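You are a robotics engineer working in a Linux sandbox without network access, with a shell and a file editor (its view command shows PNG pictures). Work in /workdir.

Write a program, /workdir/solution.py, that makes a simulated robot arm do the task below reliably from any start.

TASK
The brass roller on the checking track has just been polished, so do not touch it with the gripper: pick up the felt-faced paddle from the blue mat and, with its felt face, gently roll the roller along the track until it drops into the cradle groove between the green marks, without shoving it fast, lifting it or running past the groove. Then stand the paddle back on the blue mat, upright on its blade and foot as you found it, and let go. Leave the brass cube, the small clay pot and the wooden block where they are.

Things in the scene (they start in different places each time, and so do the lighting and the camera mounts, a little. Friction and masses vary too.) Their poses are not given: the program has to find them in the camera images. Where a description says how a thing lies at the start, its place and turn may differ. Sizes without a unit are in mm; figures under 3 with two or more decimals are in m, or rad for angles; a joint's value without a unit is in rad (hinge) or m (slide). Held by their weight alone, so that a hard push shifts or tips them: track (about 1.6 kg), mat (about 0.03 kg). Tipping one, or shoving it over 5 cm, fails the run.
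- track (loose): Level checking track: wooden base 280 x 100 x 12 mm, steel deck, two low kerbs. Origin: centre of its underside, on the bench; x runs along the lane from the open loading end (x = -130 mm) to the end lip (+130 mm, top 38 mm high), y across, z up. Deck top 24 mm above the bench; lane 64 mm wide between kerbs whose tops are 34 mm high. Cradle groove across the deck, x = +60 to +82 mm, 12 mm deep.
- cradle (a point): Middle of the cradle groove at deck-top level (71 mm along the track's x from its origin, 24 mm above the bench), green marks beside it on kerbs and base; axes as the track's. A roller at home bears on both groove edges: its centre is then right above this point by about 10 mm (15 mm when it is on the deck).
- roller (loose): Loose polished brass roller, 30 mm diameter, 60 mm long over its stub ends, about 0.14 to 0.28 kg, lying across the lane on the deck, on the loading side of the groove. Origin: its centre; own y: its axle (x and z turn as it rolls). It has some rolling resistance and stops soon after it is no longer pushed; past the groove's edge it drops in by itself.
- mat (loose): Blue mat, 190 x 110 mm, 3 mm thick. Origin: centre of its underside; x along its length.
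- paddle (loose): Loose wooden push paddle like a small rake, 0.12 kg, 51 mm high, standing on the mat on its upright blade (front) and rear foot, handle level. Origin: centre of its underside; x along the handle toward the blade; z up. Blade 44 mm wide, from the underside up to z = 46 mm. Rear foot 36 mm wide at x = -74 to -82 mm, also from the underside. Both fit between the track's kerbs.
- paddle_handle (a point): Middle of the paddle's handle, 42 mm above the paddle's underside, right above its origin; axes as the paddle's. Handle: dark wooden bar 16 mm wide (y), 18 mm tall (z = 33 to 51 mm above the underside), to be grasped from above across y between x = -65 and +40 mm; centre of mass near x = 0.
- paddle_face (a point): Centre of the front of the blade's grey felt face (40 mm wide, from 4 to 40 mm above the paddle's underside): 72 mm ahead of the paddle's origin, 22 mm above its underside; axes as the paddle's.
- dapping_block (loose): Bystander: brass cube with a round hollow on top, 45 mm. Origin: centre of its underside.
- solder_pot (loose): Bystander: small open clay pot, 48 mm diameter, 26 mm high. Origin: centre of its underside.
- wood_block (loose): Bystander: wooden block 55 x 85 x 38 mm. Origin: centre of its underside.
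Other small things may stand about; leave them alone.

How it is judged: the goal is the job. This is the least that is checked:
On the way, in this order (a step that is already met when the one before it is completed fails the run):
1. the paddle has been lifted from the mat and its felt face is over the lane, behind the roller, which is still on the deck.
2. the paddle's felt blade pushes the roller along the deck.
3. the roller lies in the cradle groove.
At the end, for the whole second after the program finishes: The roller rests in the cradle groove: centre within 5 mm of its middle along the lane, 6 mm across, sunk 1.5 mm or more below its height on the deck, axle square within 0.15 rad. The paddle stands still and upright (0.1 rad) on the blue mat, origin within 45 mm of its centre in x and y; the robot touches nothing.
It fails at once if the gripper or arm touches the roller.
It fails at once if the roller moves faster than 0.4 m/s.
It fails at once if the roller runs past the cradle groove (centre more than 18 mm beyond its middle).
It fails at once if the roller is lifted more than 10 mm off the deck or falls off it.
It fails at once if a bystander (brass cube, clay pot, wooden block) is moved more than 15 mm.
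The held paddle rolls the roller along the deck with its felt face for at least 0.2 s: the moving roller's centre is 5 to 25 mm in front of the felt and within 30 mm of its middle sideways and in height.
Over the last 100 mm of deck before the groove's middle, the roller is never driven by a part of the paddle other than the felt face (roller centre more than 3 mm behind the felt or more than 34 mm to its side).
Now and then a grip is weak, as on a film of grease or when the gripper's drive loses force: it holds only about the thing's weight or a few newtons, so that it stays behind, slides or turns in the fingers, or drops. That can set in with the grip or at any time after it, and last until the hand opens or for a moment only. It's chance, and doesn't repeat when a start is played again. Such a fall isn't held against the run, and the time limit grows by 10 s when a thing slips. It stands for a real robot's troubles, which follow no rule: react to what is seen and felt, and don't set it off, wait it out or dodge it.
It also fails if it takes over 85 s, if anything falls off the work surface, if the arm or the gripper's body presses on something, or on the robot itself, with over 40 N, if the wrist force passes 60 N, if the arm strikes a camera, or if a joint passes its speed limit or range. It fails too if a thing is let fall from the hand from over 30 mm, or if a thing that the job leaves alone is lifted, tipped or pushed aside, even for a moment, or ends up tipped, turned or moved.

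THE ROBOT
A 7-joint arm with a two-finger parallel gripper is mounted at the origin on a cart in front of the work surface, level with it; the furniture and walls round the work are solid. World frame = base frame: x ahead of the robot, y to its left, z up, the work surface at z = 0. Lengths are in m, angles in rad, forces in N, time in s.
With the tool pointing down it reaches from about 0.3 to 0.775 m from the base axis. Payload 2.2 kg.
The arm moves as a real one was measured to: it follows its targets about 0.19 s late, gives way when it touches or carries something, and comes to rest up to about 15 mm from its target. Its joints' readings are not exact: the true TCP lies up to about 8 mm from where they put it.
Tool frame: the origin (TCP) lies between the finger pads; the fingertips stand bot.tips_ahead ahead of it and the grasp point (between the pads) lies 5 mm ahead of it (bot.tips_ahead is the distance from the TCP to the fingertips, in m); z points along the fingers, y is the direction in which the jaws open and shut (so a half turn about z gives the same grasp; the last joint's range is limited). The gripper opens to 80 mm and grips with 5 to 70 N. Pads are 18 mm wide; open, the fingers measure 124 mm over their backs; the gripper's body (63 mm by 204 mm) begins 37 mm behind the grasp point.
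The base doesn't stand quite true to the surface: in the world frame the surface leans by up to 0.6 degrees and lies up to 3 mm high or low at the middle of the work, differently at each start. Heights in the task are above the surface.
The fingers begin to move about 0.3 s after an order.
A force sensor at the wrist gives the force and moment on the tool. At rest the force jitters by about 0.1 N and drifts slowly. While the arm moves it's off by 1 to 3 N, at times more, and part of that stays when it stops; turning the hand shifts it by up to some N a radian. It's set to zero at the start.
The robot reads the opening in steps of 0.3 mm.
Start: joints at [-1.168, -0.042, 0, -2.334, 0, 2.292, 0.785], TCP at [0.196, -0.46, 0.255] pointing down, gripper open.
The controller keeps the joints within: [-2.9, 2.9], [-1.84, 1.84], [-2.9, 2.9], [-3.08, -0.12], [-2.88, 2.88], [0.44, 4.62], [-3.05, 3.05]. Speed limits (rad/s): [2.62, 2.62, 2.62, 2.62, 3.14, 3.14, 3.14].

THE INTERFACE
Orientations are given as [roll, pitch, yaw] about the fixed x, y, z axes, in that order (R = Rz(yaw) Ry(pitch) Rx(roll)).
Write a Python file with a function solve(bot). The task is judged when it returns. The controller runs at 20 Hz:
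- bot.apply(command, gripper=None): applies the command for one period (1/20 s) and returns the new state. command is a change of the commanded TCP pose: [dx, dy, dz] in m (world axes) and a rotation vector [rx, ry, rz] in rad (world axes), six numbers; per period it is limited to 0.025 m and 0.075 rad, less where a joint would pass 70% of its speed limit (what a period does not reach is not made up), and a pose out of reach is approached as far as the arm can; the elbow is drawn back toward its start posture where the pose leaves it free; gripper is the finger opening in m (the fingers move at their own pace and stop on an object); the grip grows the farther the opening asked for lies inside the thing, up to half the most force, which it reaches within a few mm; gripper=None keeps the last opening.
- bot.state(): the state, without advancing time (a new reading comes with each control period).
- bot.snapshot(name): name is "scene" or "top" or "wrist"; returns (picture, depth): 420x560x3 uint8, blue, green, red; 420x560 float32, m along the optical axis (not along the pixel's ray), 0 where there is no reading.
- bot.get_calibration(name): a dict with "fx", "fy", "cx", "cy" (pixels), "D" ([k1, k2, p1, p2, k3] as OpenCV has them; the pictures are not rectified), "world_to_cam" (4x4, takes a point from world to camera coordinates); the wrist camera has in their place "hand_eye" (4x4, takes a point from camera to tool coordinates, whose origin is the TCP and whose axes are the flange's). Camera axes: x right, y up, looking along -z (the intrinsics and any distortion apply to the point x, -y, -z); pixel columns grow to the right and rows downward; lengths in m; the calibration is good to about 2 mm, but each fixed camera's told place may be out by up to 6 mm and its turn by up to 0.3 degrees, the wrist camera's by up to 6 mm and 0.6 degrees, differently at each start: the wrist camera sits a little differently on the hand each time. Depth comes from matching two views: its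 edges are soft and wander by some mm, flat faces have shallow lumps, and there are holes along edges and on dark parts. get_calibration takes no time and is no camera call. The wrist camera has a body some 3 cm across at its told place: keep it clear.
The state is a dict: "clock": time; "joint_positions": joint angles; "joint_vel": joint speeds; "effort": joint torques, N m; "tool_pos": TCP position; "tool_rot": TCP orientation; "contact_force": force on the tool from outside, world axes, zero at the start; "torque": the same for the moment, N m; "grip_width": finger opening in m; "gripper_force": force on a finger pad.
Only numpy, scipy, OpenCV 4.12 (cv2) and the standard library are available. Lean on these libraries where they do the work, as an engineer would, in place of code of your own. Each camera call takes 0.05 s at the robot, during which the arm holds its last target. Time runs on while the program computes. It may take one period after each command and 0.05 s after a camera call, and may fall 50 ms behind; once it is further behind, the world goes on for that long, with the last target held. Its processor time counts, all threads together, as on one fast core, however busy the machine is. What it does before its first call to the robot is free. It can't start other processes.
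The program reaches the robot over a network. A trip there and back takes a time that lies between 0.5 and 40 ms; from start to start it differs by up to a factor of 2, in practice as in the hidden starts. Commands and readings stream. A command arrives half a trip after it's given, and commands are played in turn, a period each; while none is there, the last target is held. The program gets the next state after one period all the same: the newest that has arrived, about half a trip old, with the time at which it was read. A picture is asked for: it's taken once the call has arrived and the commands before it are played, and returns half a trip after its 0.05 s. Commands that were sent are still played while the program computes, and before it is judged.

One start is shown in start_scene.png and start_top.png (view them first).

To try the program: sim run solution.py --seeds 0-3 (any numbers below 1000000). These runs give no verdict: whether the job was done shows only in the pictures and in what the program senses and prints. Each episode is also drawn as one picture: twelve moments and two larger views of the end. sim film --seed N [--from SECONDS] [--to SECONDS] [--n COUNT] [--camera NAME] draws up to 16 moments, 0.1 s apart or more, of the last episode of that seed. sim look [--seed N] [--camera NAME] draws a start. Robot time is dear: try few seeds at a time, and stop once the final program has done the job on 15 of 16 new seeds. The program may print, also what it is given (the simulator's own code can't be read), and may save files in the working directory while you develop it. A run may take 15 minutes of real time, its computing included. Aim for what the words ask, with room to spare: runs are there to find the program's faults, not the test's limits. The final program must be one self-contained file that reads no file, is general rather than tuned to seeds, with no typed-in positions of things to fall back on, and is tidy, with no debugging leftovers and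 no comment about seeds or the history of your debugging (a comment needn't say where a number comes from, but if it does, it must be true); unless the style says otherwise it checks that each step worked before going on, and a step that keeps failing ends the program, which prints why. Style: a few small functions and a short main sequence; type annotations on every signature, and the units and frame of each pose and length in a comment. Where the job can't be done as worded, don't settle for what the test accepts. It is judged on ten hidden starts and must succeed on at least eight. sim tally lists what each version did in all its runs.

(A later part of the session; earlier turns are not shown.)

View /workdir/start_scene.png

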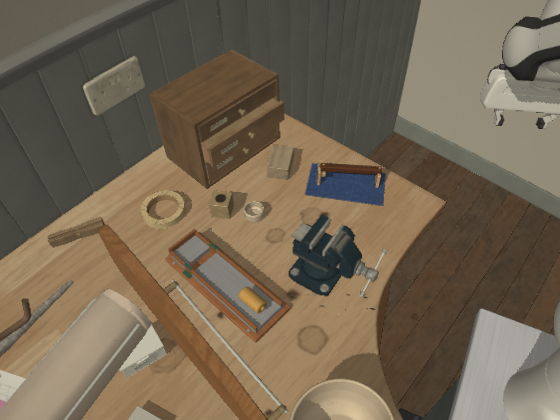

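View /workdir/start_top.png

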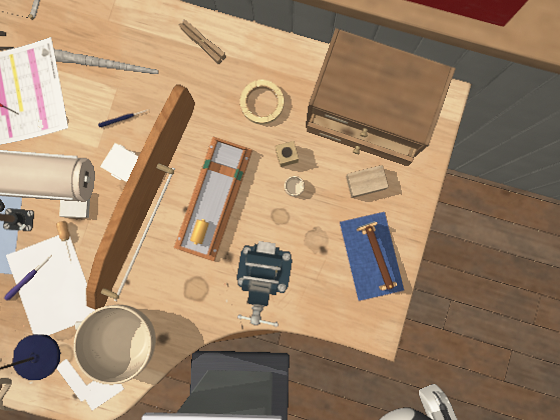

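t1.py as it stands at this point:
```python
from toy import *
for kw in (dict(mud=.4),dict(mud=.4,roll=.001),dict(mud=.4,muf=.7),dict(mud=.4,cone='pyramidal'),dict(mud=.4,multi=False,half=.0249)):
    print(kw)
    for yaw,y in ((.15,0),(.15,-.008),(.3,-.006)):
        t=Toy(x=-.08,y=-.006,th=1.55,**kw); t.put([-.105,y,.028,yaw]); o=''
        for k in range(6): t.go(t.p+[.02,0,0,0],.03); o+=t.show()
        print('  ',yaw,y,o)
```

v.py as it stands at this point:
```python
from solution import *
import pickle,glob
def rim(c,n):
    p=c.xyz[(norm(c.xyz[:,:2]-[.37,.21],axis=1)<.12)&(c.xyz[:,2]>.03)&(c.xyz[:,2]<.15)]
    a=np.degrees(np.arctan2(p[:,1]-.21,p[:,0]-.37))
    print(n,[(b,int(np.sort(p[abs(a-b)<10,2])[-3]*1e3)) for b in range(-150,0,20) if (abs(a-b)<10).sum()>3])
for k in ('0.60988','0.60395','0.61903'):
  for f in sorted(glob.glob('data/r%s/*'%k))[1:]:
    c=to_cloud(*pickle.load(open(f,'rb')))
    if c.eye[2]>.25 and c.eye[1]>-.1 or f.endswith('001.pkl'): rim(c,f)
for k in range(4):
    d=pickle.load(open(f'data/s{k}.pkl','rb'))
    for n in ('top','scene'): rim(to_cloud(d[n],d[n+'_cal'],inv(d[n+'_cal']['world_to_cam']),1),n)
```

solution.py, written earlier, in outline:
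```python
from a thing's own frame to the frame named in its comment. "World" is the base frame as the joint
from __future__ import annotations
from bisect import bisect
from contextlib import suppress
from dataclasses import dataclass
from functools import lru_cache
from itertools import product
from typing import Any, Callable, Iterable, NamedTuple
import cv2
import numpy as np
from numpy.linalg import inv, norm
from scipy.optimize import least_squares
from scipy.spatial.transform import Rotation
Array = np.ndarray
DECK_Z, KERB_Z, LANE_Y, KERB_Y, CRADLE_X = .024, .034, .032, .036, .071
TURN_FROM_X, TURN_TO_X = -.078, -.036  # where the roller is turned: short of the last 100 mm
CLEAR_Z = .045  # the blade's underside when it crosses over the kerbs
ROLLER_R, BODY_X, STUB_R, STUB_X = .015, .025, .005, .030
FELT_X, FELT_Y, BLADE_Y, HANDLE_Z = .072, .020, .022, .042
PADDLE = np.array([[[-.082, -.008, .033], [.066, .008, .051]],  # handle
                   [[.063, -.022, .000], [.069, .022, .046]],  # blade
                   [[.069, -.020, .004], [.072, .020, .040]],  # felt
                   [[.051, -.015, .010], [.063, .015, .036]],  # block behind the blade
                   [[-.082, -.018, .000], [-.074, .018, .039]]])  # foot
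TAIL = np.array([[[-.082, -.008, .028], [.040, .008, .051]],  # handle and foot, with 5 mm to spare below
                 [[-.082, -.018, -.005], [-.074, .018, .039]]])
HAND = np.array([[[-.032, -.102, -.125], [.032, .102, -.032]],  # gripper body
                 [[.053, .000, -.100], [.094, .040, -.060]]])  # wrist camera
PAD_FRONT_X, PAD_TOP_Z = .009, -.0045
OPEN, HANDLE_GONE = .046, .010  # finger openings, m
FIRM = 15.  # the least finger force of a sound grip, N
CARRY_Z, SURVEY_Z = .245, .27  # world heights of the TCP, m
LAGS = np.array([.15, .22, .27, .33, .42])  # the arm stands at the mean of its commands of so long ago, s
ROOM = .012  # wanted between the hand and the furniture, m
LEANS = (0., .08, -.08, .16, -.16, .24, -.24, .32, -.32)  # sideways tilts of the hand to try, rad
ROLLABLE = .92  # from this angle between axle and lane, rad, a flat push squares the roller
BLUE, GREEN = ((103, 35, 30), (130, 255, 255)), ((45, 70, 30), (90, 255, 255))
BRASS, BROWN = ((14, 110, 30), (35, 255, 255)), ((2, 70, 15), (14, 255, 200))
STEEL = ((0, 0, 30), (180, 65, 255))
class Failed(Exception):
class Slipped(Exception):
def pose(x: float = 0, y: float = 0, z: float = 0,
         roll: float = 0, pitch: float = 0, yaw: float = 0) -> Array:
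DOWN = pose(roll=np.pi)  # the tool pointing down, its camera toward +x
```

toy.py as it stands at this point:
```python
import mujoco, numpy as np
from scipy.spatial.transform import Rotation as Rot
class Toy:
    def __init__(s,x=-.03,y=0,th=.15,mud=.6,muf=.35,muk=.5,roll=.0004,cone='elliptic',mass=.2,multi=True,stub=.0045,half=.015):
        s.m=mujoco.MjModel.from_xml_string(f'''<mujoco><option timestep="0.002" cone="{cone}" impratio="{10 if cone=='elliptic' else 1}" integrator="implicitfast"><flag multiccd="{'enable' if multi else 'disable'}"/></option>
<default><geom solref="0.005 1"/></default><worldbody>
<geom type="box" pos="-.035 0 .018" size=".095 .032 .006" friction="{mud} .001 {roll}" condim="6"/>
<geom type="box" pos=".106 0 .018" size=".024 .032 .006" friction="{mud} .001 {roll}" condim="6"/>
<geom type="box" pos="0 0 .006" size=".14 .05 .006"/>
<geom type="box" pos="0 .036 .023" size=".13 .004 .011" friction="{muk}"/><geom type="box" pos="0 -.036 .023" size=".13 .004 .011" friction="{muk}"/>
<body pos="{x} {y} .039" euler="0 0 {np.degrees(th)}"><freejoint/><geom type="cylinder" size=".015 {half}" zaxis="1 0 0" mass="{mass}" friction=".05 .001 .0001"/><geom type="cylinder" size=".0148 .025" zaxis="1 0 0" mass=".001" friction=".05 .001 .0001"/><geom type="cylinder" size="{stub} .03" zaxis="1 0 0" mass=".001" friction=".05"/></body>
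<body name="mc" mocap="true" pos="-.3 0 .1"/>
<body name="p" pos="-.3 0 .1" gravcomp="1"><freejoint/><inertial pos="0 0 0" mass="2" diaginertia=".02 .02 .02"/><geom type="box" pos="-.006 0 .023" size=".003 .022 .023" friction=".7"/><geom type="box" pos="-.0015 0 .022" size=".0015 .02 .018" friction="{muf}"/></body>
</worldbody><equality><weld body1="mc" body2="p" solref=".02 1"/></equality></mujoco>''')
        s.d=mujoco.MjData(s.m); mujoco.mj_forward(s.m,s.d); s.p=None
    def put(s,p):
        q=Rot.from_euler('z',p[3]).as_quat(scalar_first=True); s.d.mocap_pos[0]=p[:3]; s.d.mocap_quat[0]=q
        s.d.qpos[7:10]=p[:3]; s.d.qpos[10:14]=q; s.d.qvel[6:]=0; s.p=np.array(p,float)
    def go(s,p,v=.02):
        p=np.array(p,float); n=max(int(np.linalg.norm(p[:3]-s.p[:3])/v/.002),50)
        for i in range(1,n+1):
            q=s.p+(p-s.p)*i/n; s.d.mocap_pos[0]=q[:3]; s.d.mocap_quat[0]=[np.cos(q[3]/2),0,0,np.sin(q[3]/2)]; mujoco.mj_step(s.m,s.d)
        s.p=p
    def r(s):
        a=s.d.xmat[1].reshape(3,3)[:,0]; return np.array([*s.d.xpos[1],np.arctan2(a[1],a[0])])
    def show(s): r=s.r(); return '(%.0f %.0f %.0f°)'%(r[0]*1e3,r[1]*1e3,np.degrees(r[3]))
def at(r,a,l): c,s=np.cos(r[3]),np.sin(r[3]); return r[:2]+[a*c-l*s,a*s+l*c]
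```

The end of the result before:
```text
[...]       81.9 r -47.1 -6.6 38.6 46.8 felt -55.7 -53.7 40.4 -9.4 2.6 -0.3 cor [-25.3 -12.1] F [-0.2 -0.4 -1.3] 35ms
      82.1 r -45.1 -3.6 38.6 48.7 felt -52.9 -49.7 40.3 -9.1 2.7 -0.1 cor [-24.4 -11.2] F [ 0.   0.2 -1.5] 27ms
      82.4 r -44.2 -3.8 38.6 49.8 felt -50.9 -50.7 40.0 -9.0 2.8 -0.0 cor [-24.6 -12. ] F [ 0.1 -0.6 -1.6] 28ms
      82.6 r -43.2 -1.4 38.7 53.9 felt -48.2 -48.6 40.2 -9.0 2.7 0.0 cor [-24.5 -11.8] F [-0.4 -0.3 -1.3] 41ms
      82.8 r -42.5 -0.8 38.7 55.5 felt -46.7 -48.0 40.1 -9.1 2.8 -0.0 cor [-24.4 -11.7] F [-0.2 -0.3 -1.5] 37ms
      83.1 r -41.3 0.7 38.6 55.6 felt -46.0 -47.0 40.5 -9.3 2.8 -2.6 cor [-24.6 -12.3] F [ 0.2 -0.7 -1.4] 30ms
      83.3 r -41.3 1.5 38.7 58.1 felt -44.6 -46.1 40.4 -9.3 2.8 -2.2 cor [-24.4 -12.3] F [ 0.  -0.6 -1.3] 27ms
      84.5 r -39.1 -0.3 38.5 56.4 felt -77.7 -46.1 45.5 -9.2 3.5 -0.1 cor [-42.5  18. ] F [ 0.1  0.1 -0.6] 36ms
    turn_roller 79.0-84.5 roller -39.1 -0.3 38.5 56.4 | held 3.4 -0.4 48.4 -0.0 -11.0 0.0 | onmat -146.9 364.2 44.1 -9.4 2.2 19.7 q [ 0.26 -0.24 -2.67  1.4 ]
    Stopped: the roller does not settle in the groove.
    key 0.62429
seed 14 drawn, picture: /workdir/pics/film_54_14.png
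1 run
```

```bash
cd /workdir; python3 - <<'E'
s=open('toy.py').read()
s=s.replace("q=Rot.from_euler('z',p[3]).as_quat(scalar_first=True);","q=Rot.from_euler('xyz',[lean,pitch,p[3]]).as_quat(scalar_first=True); s.q=q;").replace("def put(s,p):","def put(s,p,pitch=0,lean=0):").replace("[np.cos(q[3]/2),0,0,np.sin(q[3]/2)]","s.q")
open('toy.py','w').write(s)
E
cat > t1.py <<'E'
from toy import *
for kw in (dict(mud=.4),dict(mud=.4,muk=.8),dict(mud=.6,muk=.6,muf=.25),dict(mud=.4,cone='pyramidal')):
    kw['half']=.013; print(kw)
    for th in (.6,.7,.8):
      for pitch in (.07,.6,.85):
        t=Toy(x=-.08,th=th,**kw); r=t.r(); t.put([r[0]-.046,0,.03,0],pitch); o=''
        for k in range(4): t.go(t.p+[.025,0,0,0],.025); o+=t.show()
        print('  flat',th,pitch,o)
    for ratio in (.5,.9,1.3,1.8):
        t=Toy(x=-.08,y=-.004,th=.1,**kw); r=t.r(); c=at(r,-.027,-.0105); t.put([c[0],c[1]-.02*np.cos(.16),.037+.003,0],.05,-.16); o=''
        for k in range(56):
            r=t.r(); d=t.p[:2]+[0,.02*np.cos(.16)]-r[:2]; a=d@[np.cos(r[3]),np.sin(r[3])]; e=-d@[-np.sin(r[3]),np.cos(r[3])]
            c=at(r,a+.0007,-e-(a>-.027)*np.clip(.4*(.0135-e),-.0005,ratio*.0007)); t.go([c[0],c[1]-.02*np.cos(.16),.04,0],.01)
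            if k%7==6:o+=t.show()+'e%.0f'%(e*1e3)
        print('  notch',ratio,o)
    for pitch,yaw in ((.2,0),(.2,.12),(.7,0),(.7,.12)):
        t=Toy(x=.01,y=-.002,th=.14,**kw); t.put([.06,.003,.03 if pitch<.5 else .039,np.pi+yaw],pitch); o=''
        t.go(t.p+[-.02,0,0,0],.03)
        for k in range(4): t.go(t.p+[-.02,-.005*(k<2),0,0],.03); o+=t.show()
        print('  back',pitch,yaw,o)
E
python3 t1.py; cat > v.py <<'E'
from solution import *
import pickle
S=[pickle.load(open('data/r0.62429/00%d.pkl'%i,'rb')) for i in (1,2)]
top=to_cloud(*S[0]); c=to_cloud(*S[1]); tr=find_track(top); t=refine_track(c,refine_track(c,tr))
p=local(t,c.xyz); g=c.coloured(GREEN)&(abs(p[:,1])<.06)&(abs(p[:,2]-KERB_Z)<.002); print(g.sum(),np.percentile(p[g,0],[0,3,10,50,90,97,100]))
cv2.imwrite('a.png',S[1][0][0])
E
python3 v.py
```

View /workdir/a.png

```text
{'mud': 0.4, 'half': 0.013}
  flat 0.6 0.07 (-72 -7 32°)(-47 -9 25°)(-22 -9 26°)(3 -9 25°)
  flat 0.6 0.6 (-63 -1 42°)(-41 -3 57°)(-24 -5 78°)(-2 -6 86°)
  flat 0.6 0.85 (-57 4 49°)(-31 4 48°)(-7 4 49°)(17 4 55°)
  flat 0.7 0.07 (-73 -5 39°)(-47 -9 25°)(-22 -9 26°)(3 -9 25°)
  flat 0.7 0.6 (-64 -2 48°)(-45 -4 68°)(-26 -5 83°)(-2 -6 88°)
  flat 0.7 0.85 (-62 2 71°)(-40 -4 76°)(-18 -6 84°)(7 -6 87°)
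  flat 0.8 0.07 (-73 -4 47°)(-49 -4 51°)(-30 -4 72°)(-10 -6 83°)
  flat 0.8 0.6 (-65 -4 54°)(-49 -4 76°)(-27 -6 85°)(-2 -7 89°)
  flat 0.8 0.85 (-62 2 71°)(-40 -3 76°)(-18 -6 83°)(7 -6 87°)
  notch 0.5 (-77 -4 11°)e11(-74 -3 18°)e10(-70 -1 24°)e9(-66 1 30°)e9(-62 3 34°)e10(-59 5 38°)e10(-54 6 37°)e10(-47 6 35°)e10
  notch 0.9 (-77 -4 11°)e11(-74 -4 19°)e12(-70 -4 25°)e12(-67 -2 32°)e12(-64 -0 38°)e13(-61 3 45°)e13(-59 4 50°)e12(-56 5 53°)e12
  notch 1.3 (-78 -5 12°)e12(-74 -4 19°)e12(-70 -4 25°)e12(-67 -2 32°)e12(-64 0 39°)e13(-62 3 45°)e13(-59 4 50°)e12(-56 5 53°)e12
  notch 1.8 (-78 -4 11°)e12(-74 -4 18°)e12(-71 -3 25°)e12(-67 -2 32°)e12(-64 1 38°)e13(-62 3 44°)e13(-59 5 50°)e12(-56 5 52°)e12
  back 0.2 0 (-12 -3 6°)(-32 -5 4°)(-52 -5 3°)(-72 -4 2°)
  back 0.2 0.12 (-11 -6 7°)(-31 -10 7°)(-51 -11 7°)(-71 -11 8°)
  back 0.7 0 (-16 -4 10°)(-36 -7 13°)(-56 -7 17°)(-76 -7 22°)
  back 0.7 0.12 (-16 -6 8°)(-36 -10 9°)(-56 -11 9°)(-76 -12 10°)
{'mud': 0.4, 'muk': 0.8, 'half': 0.013}
  flat 0.6 0.07 (-72 -7 32°)(-46 -13 13°)(-21 -18 0°)(4 -18 -0°)
  flat 0.6 0.6 (-63 -1 42°)(-40 -4 53°)(-23 -4 76°)(-2 -6 85°)
  flat 0.6 0.85 (-61 4 67°)(-39 -2 76°)(-17 -5 82°)(7 -6 86°)
  flat 0.7 0.07 (-73 -5 39°)(-47 -10 20°)(-21 -17 3°)(4 -18 0°)
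  flat 0.7 0.6 (-64 -2 48°)(-45 -3 66°)(-26 -5 82°)(-2 -6 88°)
  flat 0.7 0.85 (-62 2 72°)(-40 -4 76°)(-18 -6 84°)(7 -6 86°)
  flat 0.8 0.07 (-73 -4 46°)(-47 -9 24°)(-21 -14 10°)(4 -18 0°)
  flat 0.8 0.6 (-65 -4 53°)(-48 -4 75°)(-27 -6 85°)(-2 -7 89°)
  flat 0.8 0.85 (-62 2 72°)(-40 -4 76°)(-18 -6 84°)(7 -6 86°)
  notch 0.5 (-77 -4 11°)e11(-74 -3 18°)e10(-70 -1 24°)e9(-66 1 30°)e9(-62 3 34°)e10(-59 5 38°)e10(-56 6 41°)e10(-52 6 41°)e10
  notch 0.9 (-77 -4 11°)e11(-74 -4 19°)e12(-70 -4 25°)e12(-67 -2 32°)e12(-64 -0 38°)e13(-61 3 45°)e13(-59 4 50°)e12(-56 5 53°)e12
  notch 1.3 (-78 -5 12°)e12(-74 -4 19°)e12(-70 -4 25°)e12(-67 -2 32°)e12(-64 0 39°)e13(-62 3 45°)e13(-59 4 50°)e12(-56 5 53°)e12
  notch 1.8 (-78 -4 11°)e12(-74 -4 18°)e12(-71 -3 25°)e12(-67 -2 32°)e12(-64 1 38°)e13(-62 3 44°)e13(-59 5 50°)e12(-56 5 52°)e12
  back 0.2 0 (-12 -3 6°)(-32 -5 4°)(-52 -5 3°)(-72 -4 2°)
  back 0.2 0.12 (-11 -6 7°)(-31 -10 7°)(-51 -11 7°)(-71 -11 8°)
  back 0.7 0 (-16 -4 10°)(-36 -7 13°)(-56 -7 17°)(-76 -7 22°)
  back 0.7 0.12 (-16 -6 8°)(-36 -10 9°)(-56 -11 9°)(-76 -12 10°)
{'mud': 0.6, 'muk': 0.6, 'muf': 0.25, 'half': 0.013}
  flat 0.6 0.07 (-72 -7 31°)(-46 -13 13°)(-21 -18 0°)(4 -18 -0°)
  flat 0.6 0.6 (-61 -8 27°)(-36 -13 14°)(-11 -16 6°)(14 -17 3°)
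  flat 0.6 0.85 (-55 1 43°)(-30 -4 47°)(-8 -3 58°)(9 -5 78°)
  flat 0.7 0.07 (-73 -5 39°)(-46 -11 18°)(-21 -18 1°)(4 -18 -0°)
  flat 0.7 0.6 (-62 -6 34°)(-36 -11 19°)(-11 -14 9°)(14 -16 4°)
  flat 0.7 0.85 (-55 -4 46°)(-32 -4 55°)(-15 -4 76°)(7 -5 83°)
  flat 0.8 0.07 (-73 -4 46°)(-47 -9 25°)(-21 -15 7°)(4 -18 0°)
  flat 0.8 0.6 (-64 -4 46°)(-38 -5 39°)(-11 -10 20°)(14 -14 9°)
  flat 0.8 0.85 (-57 -4 52°)(-39 -4 72°)(-17 -5 82°)(7 -6 85°)
  notch 0.5 (-78 -3 17°)e8(-74 -1 22°)e9(-70 1 27°)e9(-67 3 32°)e9(-64 6 37°)e10(-61 6 39°)e10(-57 7 40°)e10(-53 7 39°)e11
  notch 0.9 (-78 -3 18°)e10(-75 -3 26°)e9(-71 -1 33°)e10(-67 0 39°)e10(-64 2 46°)e11(-61 4 51°)e12(-58 5 54°)e12(-55 5 57°)e12
  notch 1.3 (-78 -4 18°)e10(-75 -4 30°)e9(-71 -3 39°)e10(-68 -2 47°)e12(-65 1 52°)e12(-62 4 55°)e13(-60 5 57°)e13(-57 5 61°)e12
  notch 1.8 (-79 -4 19°)e11(-75 -5 34°)e10(-72 -4 45°)e11(-69 -2 51°)e12(-66 1 54°)e13(-64 4 57°)e13(-61 5 59°)e13(-58 5 63°)e12
  back 0.2 0 (-11 -0 4°)(-32 -2 1°)(-52 -1 1°)(-72 -1 1°)
  back 0.2 0.12 (-11 -5 7°)(-31 -9 7°)(-51 -11 7°)(-71 -11 8°)
  back 0.7 0 (-16 -4 8°)(-36 -6 9°)(-56 -6 9°)(-76 -6 10°)
  back 0.7 0.12 (-16 -6 8°)(-36 -10 8°)(-56 -11 8°)(-76 -12 8°)
{'mud': 0.4, 'cone': 'pyramidal', 'half': 0.013}
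  flat 0.6 0.07 (-72 -6 35°)(-47 -9 25°)(-22 -9 25°)(3 -9 26°)
  flat 0.6 0.6 (-64 -5 45°)(-45 -4 67°)(-26 -6 85°)(-2 -7 89°)
  flat 0.6 0.85 (-57 -3 55°)(-42 -5 81°)(-18 -6 87°)(6 -7 90°)
  flat 0.7 0.07 (-73 -5 42°)(-48 -6 38°)(-22 -9 25°)(3 -9 25°)
  flat 0.7 0.6 (-65 -4 51°)(-48 -4 74°)(-27 -6 87°)(-3 -7 90°)
  flat 0.7 0.85 (-58 -3 60°)(-43 -6 84°)(-19 -7 88°)(6 -7 90°)
  flat 0.8 0.07 (-74 -4 48°)(-50 -4 54°)(-28 -3 67°)(-9 -5 83°)
  flat 0.8 0.6 (-66 -3 57°)(-50 -5 80°)(-27 -6 88°)(-3 -7 90°)
  flat 0.8 0.85 (-61 -3 66°)(-43 -6 85°)(-19 -7 89°)(6 -7 90°)
  notch 0.5 (-78 -3 14°)e9(-74 -2 20°)e9(-69 -1 23°)e9(-65 0 25°)e10(-61 2 27°)e11(-56 3 28°)e12(-52 5 30°)e13(-48 7 31°)e13
  notch 0.9 (-78 -4 14°)e11(-74 -4 21°)e10(-69 -3 24°)e12(-65 -2 27°)e13(-61 -0 28°)e13(-57 2 30°)e13(-53 4 32°)e13(-49 7 33°)e13
  notch 1.3 (-78 -4 14°)e11(-74 -5 22°)e12(-70 -4 25°)e13(-66 -2 27°)e13(-62 -0 29°)e13(-58 2 30°)e13(-54 4 31°)e13(-50 7 33°)e13
  notch 1.8 (-78 -4 14°)e11(-74 -5 21°)e12(-70 -4 24°)e13(-66 -2 26°)e13(-62 0 28°)e13(-58 3 30°)e13(-54 5 31°)e13(-50 7 32°)e13
  back 0.2 0 (-12 7 3°)(-31 7 -11°)(-52 -10 -0°)(-71 -6 9°)
  back 0.2 0.12 (-10 -14 4°)(-30 -18 -1°)(-50 -18 -0°)(-70 -18 -1°)
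  back 0.7 0 (-15 4 32°)(-34 6 36°)(-48 4 55°)(-61 4 75°)
  back 0.7 0.12 (-15 -18 -0°)(-35 -18 -0°)(-55 -18 0°)(-75 -18 -0°)
Traceback (most recent call last):
  File "/workdir/v.py", line 5, in <module>
    p=local(t,c.xyz); g=c.coloured(GREEN)&(abs(p[:,1])<.06)&(abs(p[:,2]-KERB_Z)<.002); print(g.sum(),np.percentile(p[g,0],[0,3,10,50,90,97,100]))
                                                                                                     ~~~~~~~~~~~~~^^^^^^^^^^^^^^^^^^^^^^^^^^^^^^
IndexError: index -1 is out of bounds for axis 0 with size 0
```

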